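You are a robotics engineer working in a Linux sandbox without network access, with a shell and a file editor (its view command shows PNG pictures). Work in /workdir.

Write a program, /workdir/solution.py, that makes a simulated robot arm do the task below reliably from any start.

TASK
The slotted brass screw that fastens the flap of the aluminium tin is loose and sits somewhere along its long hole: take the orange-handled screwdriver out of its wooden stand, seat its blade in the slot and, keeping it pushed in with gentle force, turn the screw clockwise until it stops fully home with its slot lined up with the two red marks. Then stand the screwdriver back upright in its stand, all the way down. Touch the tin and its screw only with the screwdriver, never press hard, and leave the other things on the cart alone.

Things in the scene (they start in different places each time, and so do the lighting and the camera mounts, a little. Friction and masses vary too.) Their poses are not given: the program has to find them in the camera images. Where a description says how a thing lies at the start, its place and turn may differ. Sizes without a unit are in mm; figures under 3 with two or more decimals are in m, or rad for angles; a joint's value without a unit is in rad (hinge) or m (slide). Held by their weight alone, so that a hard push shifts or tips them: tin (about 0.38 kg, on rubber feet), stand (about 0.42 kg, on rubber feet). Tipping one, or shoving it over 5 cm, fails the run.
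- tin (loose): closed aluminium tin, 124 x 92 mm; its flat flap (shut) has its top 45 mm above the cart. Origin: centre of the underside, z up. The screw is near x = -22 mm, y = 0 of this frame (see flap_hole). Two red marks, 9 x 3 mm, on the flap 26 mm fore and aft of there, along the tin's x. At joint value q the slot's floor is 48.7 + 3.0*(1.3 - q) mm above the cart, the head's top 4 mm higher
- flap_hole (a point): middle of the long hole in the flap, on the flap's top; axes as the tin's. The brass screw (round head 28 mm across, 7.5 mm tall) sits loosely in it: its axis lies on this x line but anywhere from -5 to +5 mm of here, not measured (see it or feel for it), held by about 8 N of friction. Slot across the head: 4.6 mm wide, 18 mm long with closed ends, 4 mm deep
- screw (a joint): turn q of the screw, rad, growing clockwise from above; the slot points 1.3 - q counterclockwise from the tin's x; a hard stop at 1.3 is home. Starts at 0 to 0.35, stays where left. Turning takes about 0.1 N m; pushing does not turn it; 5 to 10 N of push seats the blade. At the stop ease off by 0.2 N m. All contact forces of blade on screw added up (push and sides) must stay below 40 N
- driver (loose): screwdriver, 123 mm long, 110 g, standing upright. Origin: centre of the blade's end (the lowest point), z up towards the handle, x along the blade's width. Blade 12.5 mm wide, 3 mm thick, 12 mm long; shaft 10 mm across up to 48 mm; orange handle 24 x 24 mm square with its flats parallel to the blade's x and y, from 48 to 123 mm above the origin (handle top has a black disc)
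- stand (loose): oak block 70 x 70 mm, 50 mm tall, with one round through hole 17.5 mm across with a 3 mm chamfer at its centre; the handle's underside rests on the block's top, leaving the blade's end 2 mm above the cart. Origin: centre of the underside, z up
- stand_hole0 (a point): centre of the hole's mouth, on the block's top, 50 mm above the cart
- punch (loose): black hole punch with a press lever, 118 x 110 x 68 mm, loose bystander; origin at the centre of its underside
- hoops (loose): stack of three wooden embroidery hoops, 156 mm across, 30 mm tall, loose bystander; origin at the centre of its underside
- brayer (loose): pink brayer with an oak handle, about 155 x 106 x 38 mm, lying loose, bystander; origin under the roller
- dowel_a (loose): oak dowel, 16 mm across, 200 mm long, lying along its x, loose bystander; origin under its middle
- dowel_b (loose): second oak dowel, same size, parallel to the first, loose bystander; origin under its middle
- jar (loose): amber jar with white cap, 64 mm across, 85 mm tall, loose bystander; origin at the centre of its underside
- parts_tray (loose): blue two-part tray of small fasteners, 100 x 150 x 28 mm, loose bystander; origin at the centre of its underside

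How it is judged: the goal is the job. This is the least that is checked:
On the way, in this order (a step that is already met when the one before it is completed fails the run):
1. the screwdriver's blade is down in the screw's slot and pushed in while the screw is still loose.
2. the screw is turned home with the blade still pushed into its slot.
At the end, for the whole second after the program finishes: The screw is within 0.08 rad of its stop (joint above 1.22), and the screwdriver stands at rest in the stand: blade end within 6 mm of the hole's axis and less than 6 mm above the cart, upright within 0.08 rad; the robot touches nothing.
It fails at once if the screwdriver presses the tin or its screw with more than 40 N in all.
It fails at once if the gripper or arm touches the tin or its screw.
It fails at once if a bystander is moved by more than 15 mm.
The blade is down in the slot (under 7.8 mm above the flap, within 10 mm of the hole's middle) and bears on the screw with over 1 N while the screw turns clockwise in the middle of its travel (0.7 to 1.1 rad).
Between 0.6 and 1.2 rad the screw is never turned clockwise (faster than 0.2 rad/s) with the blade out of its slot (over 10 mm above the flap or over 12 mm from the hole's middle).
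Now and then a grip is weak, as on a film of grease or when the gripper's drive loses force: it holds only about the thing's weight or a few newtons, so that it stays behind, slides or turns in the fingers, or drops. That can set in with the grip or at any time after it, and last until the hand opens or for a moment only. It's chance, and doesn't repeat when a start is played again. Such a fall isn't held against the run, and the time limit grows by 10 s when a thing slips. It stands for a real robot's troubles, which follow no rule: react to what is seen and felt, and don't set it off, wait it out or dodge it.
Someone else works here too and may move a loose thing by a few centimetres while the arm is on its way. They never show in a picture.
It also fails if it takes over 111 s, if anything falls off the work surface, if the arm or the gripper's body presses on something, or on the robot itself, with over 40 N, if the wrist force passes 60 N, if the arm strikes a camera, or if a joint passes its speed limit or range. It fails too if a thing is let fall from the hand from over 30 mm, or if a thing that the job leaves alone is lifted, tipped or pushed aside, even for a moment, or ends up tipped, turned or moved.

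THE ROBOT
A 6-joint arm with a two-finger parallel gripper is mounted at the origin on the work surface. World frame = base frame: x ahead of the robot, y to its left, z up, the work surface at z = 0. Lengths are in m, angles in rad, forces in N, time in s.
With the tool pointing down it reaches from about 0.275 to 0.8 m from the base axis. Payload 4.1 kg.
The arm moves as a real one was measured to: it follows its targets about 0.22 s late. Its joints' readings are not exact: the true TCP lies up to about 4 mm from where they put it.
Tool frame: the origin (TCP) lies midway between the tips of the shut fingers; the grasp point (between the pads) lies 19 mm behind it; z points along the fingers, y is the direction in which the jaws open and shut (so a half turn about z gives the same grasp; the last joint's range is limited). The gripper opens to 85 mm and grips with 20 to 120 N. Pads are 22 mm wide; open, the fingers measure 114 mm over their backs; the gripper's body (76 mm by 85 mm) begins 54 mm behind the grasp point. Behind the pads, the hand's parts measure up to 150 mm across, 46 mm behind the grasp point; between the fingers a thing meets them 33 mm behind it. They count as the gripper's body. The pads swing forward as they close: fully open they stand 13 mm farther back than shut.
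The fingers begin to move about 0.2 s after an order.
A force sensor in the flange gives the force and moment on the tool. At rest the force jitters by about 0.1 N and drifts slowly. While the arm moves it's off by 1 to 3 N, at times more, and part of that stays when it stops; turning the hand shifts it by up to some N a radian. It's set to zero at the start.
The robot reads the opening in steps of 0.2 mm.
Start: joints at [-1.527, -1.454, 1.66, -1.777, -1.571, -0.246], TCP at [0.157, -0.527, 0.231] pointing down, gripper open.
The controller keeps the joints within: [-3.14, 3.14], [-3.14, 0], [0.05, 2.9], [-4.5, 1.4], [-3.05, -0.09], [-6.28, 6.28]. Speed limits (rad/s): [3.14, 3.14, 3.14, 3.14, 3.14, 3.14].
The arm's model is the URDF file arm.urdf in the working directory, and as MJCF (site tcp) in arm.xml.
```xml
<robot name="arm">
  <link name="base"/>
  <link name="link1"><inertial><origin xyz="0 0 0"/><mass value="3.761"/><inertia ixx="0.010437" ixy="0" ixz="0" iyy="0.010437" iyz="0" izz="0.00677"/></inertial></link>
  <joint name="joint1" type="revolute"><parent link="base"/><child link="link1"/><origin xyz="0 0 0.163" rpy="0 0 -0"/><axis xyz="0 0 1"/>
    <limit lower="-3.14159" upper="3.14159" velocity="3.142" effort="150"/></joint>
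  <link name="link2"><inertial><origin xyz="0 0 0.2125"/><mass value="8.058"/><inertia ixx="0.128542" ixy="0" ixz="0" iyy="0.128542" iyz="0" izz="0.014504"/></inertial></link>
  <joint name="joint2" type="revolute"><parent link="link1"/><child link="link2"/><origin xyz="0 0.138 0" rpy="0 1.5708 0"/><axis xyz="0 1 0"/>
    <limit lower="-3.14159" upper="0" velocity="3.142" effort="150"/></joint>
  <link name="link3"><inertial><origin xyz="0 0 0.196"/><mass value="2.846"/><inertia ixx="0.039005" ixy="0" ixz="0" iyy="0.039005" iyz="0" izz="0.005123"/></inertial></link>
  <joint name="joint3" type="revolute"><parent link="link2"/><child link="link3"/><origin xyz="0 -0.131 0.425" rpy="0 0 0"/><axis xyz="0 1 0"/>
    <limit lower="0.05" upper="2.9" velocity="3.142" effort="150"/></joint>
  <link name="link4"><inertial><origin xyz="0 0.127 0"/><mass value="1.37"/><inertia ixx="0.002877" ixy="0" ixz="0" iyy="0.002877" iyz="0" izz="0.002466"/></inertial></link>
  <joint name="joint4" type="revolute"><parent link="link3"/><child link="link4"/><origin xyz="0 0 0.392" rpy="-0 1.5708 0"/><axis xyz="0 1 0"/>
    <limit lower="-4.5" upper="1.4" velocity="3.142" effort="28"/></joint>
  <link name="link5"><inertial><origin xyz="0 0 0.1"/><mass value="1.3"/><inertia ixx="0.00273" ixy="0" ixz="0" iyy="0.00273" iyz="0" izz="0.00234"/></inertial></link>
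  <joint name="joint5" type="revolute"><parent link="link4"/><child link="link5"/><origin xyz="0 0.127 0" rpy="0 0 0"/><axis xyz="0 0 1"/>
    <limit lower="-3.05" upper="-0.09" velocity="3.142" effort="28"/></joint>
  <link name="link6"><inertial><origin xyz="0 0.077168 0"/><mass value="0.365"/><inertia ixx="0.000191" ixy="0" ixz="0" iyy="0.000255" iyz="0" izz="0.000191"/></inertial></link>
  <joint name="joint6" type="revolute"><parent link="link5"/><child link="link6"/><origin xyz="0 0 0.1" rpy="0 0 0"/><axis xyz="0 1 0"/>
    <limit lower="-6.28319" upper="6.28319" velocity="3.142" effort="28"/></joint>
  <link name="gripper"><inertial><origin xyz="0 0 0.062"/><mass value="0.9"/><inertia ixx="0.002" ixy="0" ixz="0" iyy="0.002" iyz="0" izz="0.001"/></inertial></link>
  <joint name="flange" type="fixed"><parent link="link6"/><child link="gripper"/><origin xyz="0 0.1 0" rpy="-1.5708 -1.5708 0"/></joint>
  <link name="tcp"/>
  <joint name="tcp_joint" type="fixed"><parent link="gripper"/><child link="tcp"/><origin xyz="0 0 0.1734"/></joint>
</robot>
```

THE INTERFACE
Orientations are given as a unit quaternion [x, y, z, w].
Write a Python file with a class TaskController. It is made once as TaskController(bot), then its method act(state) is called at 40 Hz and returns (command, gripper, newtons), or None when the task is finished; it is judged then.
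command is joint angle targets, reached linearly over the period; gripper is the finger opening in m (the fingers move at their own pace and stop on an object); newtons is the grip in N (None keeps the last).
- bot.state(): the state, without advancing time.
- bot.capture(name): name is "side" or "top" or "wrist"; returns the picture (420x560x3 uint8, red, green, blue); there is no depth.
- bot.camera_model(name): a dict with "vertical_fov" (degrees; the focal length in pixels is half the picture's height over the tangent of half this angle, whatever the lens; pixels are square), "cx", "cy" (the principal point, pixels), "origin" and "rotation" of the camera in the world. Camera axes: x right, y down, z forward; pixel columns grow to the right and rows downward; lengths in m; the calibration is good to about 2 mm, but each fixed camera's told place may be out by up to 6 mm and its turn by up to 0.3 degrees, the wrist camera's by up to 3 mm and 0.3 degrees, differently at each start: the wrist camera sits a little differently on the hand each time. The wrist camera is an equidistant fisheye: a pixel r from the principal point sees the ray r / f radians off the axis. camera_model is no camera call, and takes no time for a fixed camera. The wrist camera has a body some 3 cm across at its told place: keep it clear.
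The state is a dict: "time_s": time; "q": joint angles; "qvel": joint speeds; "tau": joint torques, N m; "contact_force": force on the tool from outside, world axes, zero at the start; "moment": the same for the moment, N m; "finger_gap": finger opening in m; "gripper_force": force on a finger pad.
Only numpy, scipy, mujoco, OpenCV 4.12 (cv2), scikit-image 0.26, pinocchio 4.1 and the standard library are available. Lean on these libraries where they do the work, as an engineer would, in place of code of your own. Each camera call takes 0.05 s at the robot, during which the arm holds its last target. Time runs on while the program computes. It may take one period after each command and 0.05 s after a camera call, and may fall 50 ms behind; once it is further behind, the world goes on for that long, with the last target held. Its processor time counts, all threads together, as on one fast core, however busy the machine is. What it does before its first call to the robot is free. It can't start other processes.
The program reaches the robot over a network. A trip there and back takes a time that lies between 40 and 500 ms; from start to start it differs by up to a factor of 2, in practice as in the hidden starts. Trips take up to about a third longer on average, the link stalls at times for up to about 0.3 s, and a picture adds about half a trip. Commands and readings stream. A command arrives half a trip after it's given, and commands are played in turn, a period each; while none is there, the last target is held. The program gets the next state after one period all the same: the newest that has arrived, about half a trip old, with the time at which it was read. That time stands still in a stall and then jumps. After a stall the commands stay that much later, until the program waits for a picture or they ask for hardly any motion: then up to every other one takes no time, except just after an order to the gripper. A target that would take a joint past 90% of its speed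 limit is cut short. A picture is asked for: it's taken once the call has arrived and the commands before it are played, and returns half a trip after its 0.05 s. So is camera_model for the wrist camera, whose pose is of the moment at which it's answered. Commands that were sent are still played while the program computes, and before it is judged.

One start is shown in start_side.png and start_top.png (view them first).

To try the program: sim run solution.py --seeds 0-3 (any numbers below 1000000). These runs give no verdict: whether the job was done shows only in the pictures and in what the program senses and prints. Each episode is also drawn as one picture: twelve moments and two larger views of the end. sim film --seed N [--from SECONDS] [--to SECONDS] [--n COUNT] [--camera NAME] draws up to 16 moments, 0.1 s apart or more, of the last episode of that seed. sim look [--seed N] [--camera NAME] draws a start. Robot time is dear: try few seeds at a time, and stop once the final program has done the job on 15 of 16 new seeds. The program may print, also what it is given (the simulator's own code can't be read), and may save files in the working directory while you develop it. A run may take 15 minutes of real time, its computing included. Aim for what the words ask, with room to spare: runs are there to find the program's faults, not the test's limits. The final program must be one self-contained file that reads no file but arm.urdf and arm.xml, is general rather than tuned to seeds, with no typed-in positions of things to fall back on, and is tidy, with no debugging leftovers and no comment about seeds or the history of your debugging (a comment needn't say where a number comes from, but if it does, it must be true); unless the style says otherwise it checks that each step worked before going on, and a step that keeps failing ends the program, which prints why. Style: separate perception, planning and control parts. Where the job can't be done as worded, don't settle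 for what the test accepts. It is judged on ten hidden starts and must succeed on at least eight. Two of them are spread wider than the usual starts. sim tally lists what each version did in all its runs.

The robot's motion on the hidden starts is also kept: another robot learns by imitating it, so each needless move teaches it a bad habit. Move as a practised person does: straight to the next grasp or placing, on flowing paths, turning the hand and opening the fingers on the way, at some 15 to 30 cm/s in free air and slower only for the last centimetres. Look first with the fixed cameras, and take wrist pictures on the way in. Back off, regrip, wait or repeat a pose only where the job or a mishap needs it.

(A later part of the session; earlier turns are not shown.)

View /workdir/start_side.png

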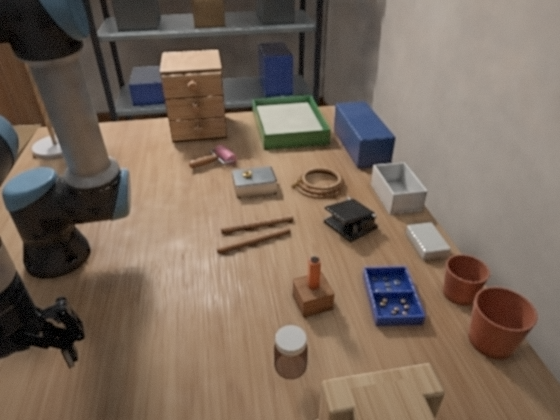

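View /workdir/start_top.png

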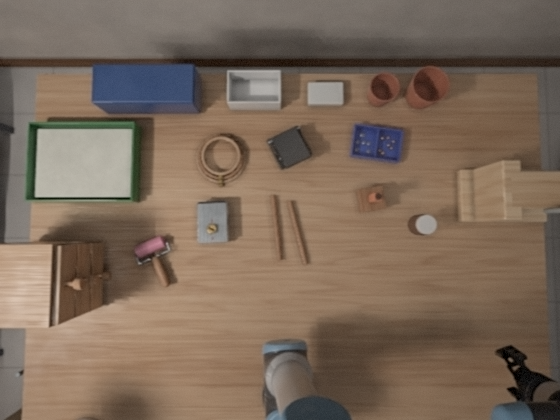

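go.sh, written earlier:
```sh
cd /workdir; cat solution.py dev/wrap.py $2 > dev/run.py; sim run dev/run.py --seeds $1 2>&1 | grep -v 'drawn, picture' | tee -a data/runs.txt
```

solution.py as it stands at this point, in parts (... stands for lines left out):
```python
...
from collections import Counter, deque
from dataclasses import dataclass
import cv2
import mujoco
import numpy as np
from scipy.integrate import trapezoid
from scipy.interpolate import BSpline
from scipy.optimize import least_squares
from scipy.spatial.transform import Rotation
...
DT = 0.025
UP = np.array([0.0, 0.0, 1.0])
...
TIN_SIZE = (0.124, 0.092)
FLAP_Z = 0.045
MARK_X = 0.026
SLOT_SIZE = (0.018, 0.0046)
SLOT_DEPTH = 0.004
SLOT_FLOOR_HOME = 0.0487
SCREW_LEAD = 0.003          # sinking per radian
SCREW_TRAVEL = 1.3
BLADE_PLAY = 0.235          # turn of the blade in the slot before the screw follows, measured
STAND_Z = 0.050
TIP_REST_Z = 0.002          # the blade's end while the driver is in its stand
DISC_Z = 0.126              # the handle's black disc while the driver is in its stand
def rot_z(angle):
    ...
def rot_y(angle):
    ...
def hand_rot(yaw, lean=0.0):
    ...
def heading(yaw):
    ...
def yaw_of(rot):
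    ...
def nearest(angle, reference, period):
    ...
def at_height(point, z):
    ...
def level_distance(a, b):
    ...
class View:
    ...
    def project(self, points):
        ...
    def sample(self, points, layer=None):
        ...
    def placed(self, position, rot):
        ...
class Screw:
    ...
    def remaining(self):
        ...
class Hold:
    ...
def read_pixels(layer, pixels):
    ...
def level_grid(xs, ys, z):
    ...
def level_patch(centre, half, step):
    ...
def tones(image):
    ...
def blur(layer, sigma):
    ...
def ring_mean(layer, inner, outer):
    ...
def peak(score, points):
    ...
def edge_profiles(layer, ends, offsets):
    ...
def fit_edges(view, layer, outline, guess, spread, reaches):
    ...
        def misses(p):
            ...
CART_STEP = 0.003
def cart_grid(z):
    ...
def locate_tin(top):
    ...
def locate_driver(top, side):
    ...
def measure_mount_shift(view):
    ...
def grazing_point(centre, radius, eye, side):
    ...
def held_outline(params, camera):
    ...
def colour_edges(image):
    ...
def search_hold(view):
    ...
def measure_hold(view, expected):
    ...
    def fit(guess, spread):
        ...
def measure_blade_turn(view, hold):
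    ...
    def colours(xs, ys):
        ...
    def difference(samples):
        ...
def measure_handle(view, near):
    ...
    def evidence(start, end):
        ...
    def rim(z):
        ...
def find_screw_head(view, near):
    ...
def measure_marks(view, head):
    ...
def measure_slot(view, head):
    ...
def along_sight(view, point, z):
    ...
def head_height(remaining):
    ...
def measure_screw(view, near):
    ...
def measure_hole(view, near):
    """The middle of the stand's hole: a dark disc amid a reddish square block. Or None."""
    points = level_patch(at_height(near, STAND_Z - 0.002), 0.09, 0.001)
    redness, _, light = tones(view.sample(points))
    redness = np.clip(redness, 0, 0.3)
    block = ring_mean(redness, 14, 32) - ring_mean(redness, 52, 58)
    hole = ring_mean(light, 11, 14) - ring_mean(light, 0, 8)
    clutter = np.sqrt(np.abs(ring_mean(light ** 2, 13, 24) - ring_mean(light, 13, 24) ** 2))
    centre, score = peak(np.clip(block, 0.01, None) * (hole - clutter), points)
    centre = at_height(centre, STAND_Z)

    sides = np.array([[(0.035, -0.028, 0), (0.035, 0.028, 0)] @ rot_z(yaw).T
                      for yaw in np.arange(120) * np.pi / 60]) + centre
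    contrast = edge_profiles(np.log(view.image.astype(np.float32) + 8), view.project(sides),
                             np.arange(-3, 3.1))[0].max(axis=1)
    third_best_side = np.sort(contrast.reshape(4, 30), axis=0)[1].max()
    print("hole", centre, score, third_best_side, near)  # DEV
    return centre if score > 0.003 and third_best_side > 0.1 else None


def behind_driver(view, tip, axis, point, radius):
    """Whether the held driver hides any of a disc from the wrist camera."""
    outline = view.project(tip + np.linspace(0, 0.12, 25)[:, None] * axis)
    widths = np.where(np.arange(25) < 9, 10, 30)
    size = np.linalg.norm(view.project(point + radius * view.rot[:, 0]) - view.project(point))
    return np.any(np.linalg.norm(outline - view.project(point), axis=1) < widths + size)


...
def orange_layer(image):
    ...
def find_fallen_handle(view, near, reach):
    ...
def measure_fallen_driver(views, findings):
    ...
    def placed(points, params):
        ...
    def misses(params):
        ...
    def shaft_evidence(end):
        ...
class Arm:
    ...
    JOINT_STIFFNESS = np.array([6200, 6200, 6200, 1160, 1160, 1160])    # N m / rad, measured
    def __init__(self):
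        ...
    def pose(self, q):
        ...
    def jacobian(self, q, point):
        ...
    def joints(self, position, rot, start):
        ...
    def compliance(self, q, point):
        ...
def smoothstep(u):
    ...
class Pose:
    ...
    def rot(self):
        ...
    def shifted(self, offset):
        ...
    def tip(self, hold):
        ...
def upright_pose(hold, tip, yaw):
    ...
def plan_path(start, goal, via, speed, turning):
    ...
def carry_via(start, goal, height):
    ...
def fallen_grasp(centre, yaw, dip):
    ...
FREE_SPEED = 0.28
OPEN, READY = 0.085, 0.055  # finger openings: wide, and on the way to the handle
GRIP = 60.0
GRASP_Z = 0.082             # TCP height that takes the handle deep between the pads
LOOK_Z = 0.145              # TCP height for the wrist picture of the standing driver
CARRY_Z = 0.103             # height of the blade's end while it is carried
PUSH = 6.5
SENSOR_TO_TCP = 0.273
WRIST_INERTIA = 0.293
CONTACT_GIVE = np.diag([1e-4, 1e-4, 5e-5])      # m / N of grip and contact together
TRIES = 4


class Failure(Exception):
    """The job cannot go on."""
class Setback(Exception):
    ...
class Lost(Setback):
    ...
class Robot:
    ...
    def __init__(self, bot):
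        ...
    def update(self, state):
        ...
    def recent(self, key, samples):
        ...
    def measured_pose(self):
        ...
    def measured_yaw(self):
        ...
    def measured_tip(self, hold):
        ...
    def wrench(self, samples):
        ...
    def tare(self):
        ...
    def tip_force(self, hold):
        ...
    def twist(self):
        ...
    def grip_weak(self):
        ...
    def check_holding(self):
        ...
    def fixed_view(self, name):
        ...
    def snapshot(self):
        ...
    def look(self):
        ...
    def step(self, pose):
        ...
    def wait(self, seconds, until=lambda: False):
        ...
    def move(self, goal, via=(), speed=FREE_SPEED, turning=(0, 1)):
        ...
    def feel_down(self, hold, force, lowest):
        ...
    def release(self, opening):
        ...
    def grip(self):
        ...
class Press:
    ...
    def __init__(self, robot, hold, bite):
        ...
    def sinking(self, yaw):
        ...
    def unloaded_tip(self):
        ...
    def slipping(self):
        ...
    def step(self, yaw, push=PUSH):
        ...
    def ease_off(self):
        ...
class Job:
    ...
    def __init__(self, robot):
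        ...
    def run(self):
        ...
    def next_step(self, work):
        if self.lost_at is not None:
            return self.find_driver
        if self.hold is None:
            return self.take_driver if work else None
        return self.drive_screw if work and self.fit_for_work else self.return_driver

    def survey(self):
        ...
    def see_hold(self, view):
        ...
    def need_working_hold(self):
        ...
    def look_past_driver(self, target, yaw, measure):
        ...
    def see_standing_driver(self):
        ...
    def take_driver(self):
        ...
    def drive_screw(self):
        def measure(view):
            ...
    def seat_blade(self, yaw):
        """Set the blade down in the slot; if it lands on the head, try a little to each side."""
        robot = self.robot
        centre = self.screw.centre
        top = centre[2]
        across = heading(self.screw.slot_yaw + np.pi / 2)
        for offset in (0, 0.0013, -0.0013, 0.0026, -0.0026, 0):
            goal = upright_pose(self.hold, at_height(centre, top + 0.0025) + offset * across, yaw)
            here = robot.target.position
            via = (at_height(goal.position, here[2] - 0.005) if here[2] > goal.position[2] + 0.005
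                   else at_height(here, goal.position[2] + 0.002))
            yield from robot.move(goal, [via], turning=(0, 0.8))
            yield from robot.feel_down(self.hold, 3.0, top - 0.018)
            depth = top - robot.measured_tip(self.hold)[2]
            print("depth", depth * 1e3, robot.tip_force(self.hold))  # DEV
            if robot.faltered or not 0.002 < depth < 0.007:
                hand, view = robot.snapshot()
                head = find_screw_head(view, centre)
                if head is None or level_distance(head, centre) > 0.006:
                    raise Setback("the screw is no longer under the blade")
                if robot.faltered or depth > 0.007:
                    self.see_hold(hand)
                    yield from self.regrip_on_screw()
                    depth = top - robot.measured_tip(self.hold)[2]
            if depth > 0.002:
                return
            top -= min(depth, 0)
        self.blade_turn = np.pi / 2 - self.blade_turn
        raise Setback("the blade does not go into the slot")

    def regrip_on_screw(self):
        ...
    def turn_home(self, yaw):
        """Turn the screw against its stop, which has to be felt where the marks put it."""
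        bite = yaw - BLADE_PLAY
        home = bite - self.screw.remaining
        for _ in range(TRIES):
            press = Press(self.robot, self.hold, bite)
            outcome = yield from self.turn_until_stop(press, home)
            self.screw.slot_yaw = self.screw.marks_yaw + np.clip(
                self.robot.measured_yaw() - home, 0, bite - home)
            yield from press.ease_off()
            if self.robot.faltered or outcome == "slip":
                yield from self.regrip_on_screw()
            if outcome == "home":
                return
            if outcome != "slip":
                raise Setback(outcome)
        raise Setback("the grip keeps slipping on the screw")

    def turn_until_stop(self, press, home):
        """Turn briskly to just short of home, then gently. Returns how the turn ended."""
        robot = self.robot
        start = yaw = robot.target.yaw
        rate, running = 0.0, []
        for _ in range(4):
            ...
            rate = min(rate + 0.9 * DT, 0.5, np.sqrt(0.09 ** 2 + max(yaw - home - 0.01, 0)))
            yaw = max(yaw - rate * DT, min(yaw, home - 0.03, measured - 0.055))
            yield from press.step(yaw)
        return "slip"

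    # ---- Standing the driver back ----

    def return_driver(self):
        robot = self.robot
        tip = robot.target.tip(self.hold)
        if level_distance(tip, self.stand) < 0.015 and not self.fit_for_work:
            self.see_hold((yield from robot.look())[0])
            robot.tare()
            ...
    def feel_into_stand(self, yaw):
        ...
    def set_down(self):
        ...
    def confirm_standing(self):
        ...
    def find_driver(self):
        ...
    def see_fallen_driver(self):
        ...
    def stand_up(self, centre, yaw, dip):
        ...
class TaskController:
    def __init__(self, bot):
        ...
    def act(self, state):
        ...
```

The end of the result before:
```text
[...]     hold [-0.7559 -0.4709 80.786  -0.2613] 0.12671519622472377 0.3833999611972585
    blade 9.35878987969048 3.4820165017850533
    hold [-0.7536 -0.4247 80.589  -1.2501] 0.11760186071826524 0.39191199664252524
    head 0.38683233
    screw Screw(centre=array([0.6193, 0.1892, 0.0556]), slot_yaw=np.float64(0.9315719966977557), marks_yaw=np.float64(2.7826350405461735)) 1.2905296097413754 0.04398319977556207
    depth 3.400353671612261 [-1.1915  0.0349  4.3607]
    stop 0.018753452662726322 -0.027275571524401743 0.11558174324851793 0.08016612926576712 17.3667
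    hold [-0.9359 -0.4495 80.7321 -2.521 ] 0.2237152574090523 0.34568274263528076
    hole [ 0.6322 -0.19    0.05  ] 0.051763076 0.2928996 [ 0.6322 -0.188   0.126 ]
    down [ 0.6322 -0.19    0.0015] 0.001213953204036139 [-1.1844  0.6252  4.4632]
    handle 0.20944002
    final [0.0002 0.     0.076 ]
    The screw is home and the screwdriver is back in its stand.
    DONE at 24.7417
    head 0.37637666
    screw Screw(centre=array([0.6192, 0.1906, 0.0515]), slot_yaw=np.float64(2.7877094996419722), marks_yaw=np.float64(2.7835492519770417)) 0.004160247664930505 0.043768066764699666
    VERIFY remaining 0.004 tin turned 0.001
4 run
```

```bash
cd /workdir; cat > dev/lib.py <<'E'
import sys,pickle,glob; sys.path.insert(0,'/workdir')
from solution import *
import solution
np.set_printoptions(precision=3,suppress=True,linewidth=190)
arm=Arm()
def load(i): return pickle.load(open(f'/workdir/data/r_{i}.pkl','rb'))
def views(d):
    for n,im,st in d['pics']:
        if n=='wrist':
            h=View(im,d['wrist'],d['mount'],d['mount_rot'],True); p,R=arm.pose(st['q'])
            w=[l for l in d['log'] if l['time_s']<=st['time_s']-0.1]
            yield h,h.placed(p,R),st,p,R,(w[-1]['where'] if w else [])
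E
python3 - <<'E'
s=open('solution.py').read()
a=s.index("    sides = np.array([[(0.035"); b=s.index("def behind_driver")
s=s[:a]+'''    def sides(params):
        edge = np.array([(0.0347, -0.028, 0), (0.0347, 0.028, 0)])
        return at_height(params, STAND_Z) + np.array(
            [edge @ rot_z(params[2] + k * np.pi / 2).T for k in range(4)])

    layer = 150 * np.log(view.image.astype(np.float32) + 8)
    poses = [at_height(centre, yaw) for yaw in np.arange(30) * np.pi / 60]
    contrast = edge_profiles(layer, view.project(np.array([sides(pose) for pose in poses])),
                             np.arange(-4, 4.1))[0].max(axis=-1)
    best = np.sqrt(contrast).sum(axis=1).argmax()
    params, misses = fit_edges(view, layer, sides, poses[best], np.array([0.001, 0.001, 0.05]), (4, 2))
    print("hole", centre, score, np.sort(contrast[best]), misses, (params - centre)[:2] * 1e3)  # DEV
    if score < 0.003 or np.sort(contrast[best])[1] < 12:
        return None
    return at_height(params, STAND_Z)


'''+s[b:]
s=s.replace("level_distance(head, centre) > 0.006","level_distance(head, centre) > 0.01")
open('solution.py','w').write(s)
E
cat > dev/t6.py <<'E'
from lib import *
import io,contextlib
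for i in ('ab4e','9bc2','4bf7','ced5','e2d8','7089','3a22','7e5f'):
    d=load(i); L=[l for l in d['log'] if 'turn_until_stop' in l['where']][:170]
    t,k=np.unique([l['time_s'] for l in L],return_index=True); tau=np.array([l['tau'][5] for l in L])[k]; v=np.array([l['qvel'][5] for l in L])[k]
    n=np.searchsorted(t,t[0]+0.95)
    print(i,'I',trapezoid(tau[:n],t[:n])/(v[n-1]-v[0]), 'maxv',max((np.abs(l['qvel']).max(),l['time_s'],np.abs(l['qvel']).argmax(),l['where']) for l in d['log']))
    V=list(views(d))
    with contextlib.redirect_stdout(io.StringIO()): hd=measure_handle(V[1][1],V[1][3])[0]
    for h,w,st,p,R,wh in V:
        if 'return_driver' in wh and st['finger_gap']<0.03: print('   ',(measure_hole(w,hd)-hd)[:2]*1e3)
E
cd dev; ln -sf ../arm.xml .; python3 t6.py
```

```text
ab4e I 0.22100362834829218 maxv (np.float64(1.5925695825152835), 26.2417, np.int64(5), ['run', 'drive_screw', 'look_past_driver', 'move', 'step'])
hole [0.486 0.215 0.05 ] 0.03792953 [34.408 51.848 60.599 64.711] [-1.633  0.124 -0.85   0.132] [-0.903 -0.142]
    [ 1.097 -0.142]
9bc2 I 0.20977702484167238 maxv (np.float64(1.610594723615871), 25.1667, np.int64(5), ['run', 'drive_screw', 'look_past_driver', 'move', 'step'])
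hole [ 0.633 -0.139  0.05 ] 0.091267005 [ 92.013  93.392 124.745 150.789] [0.989 1.378 0.656 1.983] [ 0.488 -0.097]
    [ 0.488 -2.097]
4bf7 I 0.21123305295687378 maxv (np.float64(1.6000689200460247), 24.9833, np.int64(5), ['run', 'drive_screw', 'look_past_driver', 'move', 'step'])
hole [ 0.65  -0.204  0.05 ] 0.06096884 [46.337 79.623 87.389 91.147] [0.628 0.817 1.316 0.694] [-0.282 -0.328]
    [ 0.718 -2.328]
ced5 I 0.2147830401017589 maxv (np.float64(1.58774180716617), 17.7667, np.int64(5), ['run', 'drive_screw', 'look_past_driver', 'move', 'step'])
hole [ 0.55  -0.179  0.05 ] 0.0450232 [28.485 46.76  52.112 99.435] [0.286 0.425 1.462 1.593] [ 0.782 -0.905]
    [-2.218 -1.905]
e2d8 I 0.21223698495528234 maxv (np.float64(2.2229575600938203), 32.1667, np.int64(5), ['_run2', 'move', 'step'])
hole [0.535 0.314 0.05 ] 0.06820155 [ 16.366  26.758  52.7   121.347] [-0.361 -0.167 -0.023 -1.079] [ 0.512 -1.196]
    [ 1.512 -2.196]
7089 I 0.22061694172545715 maxv (np.float64(1.7504267720180346), 9.5167, np.int64(5), ['_run2', 'run', 'drive_screw', 'look_past_driver', 'move', 'step'])
hole [0.51  0.216 0.05 ] 0.03730713 [ 50.3    54.194  82.848 123.295] [0.841 1.534 1.383 0.479] [-0.745 -0.526]
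    [1.255 1.474]
hole [0.51  0.214 0.05 ] 0.040228393 [ 43.336  54.234  80.976 115.048] [1.068 1.696 1.547 0.56 ] [-0.416 -0.391]
    [ 1.584 -0.391]
3a22 I 0.22150278114304592 maxv (np.float64(1.7606475880586918), 9.6167, np.int64(5), ['_run2', 'run', 'drive_screw', 'look_past_driver', 'move', 'step'])
hole [0.682 0.157 0.05 ] 0.04245297 [22.996 32.437 61.785 69.25 ] [1.404 0.715 0.781 1.428] [-1.121 -1.352]
    [ 0.879 -1.352]
7e5f I 0.212209970474281 maxv (np.float64(0.6440149824449235), 26.05, np.int64(0), ['_run2', 'move', 'step'])
hole [ 0.633 -0.19   0.05 ] 0.051726222 [31.076 44.764 48.614 91.026] [1.261 1.526 1.003 0.617] [-0.8  -0.13]
    [ 0.2  -2.13]
```

```bash
cd /workdir; sed -i 's/^WRIST_INERTIA = 0.293/WRIST_INERTIA = 0.215       # kg m2 at the last joint, measured/; s/edge = np.array(\[(0.0347, -0.028, 0), (0.0347, 0.028, 0)\])/edge = np.array([(0.035, -0.028, 0), (0.035, 0.028, 0)])/' solution.py; cat > dev/filt.sh <<'E'
grep -v -E '^    (head|handle|screw Screw|fallen [0-9])|printed:' | sed -E 's/([0-9]\.[0-9]{3})[0-9]+/\1/g; s/\(forces smoothed.*limit\)//'
E
bash dev/go.sh 16-19 dev/flat.py | bash dev/filt.sh
```

```text
seed 16: ran (31.76 s)
  peaks : {'wrist_N': 15.59, 'joint_speed': 0.47}; upsets: ['tin was moved 20 mm at 2.6 s']
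    ID 50cc
    take_driver: the grip went weak
    hold [-1.697 -0.424 80.549 -1.913] 0.103 0.294
    down [0.555 0.075 0.001] 0.002 [-0.709  0.214   4.171]
    hold [-0.225 -0.286 80.448 -3.681] 0.116 0.358
    blade 1.115 8.738
    hold [-0.051 -0.357 80.570 -2.006] 0.115 0.281
    depth 3.654 [-1.508  1.169  4.754]
    stop -0.028 -0.060 0.109 0.078 23.633
    hold [-0.254 -0.307 80.666 -2.811] 0.222 0.357
    hole [0.557 0.077  0.05  ] 0.053 [ 22.339   35.025  35.164 144.89  ] [-0.047   1.216 -0.071  0.566] [ 0.869  -0.902]
    down [0.558  0.076 0.001] 0.001 [-1.653  0.215  5.346]
    final [-0.000 -0.000  0.076 ]
    The screw is home and the screwdriver is back in its stand.
seed 17: ran (25.85 s)
  peaks : {'wrist_N': 18.54, 'joint_speed': 0.63}
    ID d38e
    hold [-1.817  -0.510 80.838 -4.783] 0.084 0.332
    blade 0.372 5.794
    hold [-1.820 -0.264 80.598 -6.312] 0.281 0.373
    depth 3.891 [-1.441 -0.058  4.655]
    stop -0.051 -0.098 0.108 0.075 17.575
    hold [-2.010 -0.507 81.330 -3.349 ] 0.135 0.236
    hole [ 0.529 -0.132  0.05 ] 0.045 [13.579 23.726 56.972 81.720] [1.482 0.222 0.552 0.506 ] [0.282 0.984 ]
    down [ 0.529 -0.131   0.000] 0.001 [-1.565  0.744   5.301]
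    final [-0.000 -0.000  0.076 ]
    The screw is home and the screwdriver is back in its stand.
seed 18: ran (32.42 s)
  peaks : {'wrist_N': 19.19, 'joint_speed': 0.48}; upsets: ['tin was moved 35 mm at 10.3 s']
    ID 7322
    hold [ 0.454 -0.399  81.352 11.432] 0.288 0.495
    blade 0.809 7.482
    hold [ 0.440 -0.437 81.413  12.009] 0.222 0.347
    depth 1.232 [-1.497  0.765  6.656]
    depth 1.002 [-0.705  0.414  2.828]
    drive_screw: the screw is no longer under the blade
    hold [ 0.534 -0.337 81.639 14.449] 0.202 0.422
    depth 5.298 [-1.125  0.833   4.659]
    stop -0.049 -0.087 0.112 0.080 23.041
    hold [ 1.443 -1.230 84.002 48.272] 0.258 0.313
    hole [0.443 0.253 0.05  ] 0.065 [25.907 28.34   65.841 86.494 ] [-0.219  1.722 -0.118  0.311] [ 0.486 -0.598]
    down [ 0.444  0.253  -0.001] 0.000 [-1.991 -0.556  5.877]
    final [-0.002 -0.001  0.076 ]
    The screw is home and the screwdriver is back in its stand.
seed 19: ran (101.11 s, 0.86 s of it while the program computed)
  peaks : {'wrist_N': 11.7, 'joint_speed': 0.88}
    ID 8fed
    hold [-1.486  -0.539 81.212  4.131 ] 0.070 0.309
    blade 0.887 6.543
    hold [-1.516 -0.400 81.138  3.645] 0.162 0.264
    depth 5.321 [-0.307  0.006   3.820]
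    The grip is slipping: taking it anew.
    drive_screw: the fingers got no firm hold of the handle
    hole [0.585 0.201 0.05  ] 0.043 [34.541 46.078 49.043 58.134] [-2.071  0.094 -0.175  0.088] [ 0.239 -1.237]
    fallen fit [ 0.441 -0.157  0.008  2.073  0.245] 0.760
    ends 14.633 50.640
    find_driver: the blade does not find the stand's hole
    hold [  74.909    -0.029   23.818 1210.833] 0.483 0.681
    hold [ 46.199  -0.743  56.960 577.046] 0.760 1.334
    hold [  74.649   -0.013   24.305 1205.876] 0.601 0.881
    hold [ 50.955  -1.623  56.528 698.026 ] 1.161 1.387
    hole [0.586 0.202 0.05  ] 0.022 [ 7.517 13.261 19.977 50.166] [ 0.060  0.664  0.505 -0.129] [-3.160 -2.014]
    return_driver: the blade does not find the stand's hole
    hold [  74.497   -0.134   24.744 1204.487] 0.691 0.765
    hold [ 45.546  -0.585  57.023 562.362] 1.058 1.176
    hold [  74.341   -0.094    25.013 1199.875] 0.469 0.809
    hold [ 45.707  -0.602   56.776 564.088] 0.599 0.918
    hole [0.577 0.200 0.05  ] 0.025 [ 3.638 14.958 15.186 52.216] [ 2.714  0.238 -3.393  0.074] [ 0.312 -1.253]
    down [0.574 0.197 0.009 ] 0.000 [5.570 1.023 4.874]
    return_driver: the screwdriver does not go all the way down
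    hold [  74.288   -0.086   25.189 1195.320] 1.413 1.026
    hold [ 49.721  -1.396   56.678 664.331] 1.008 1.409
    return_driver: cannot make out the screwdriver in the fingers
    hold [  74.250   -0.143   25.299 1195.822] 0.924 0.960
    hold [ 48.751   -1.264  56.967 641.227] 1.115 1.404
    hold [  74.023   -0.144   25.734 1193.623 ] 0.662 0.886
    hold [ 45.094  -0.643  57.149 552.775] 0.804 0.899
    hole [0.585  0.201 0.05  ] 0.028 [13.513 23.837 32.408 45.116] [-0.116  0.430 -1.578  0.356] [-1.407 -1.901]
    return_driver: the blade does not find the stand's hole
    Giving up: return_driver keeps failing: the blade does not find the stand's hole
4 run
```

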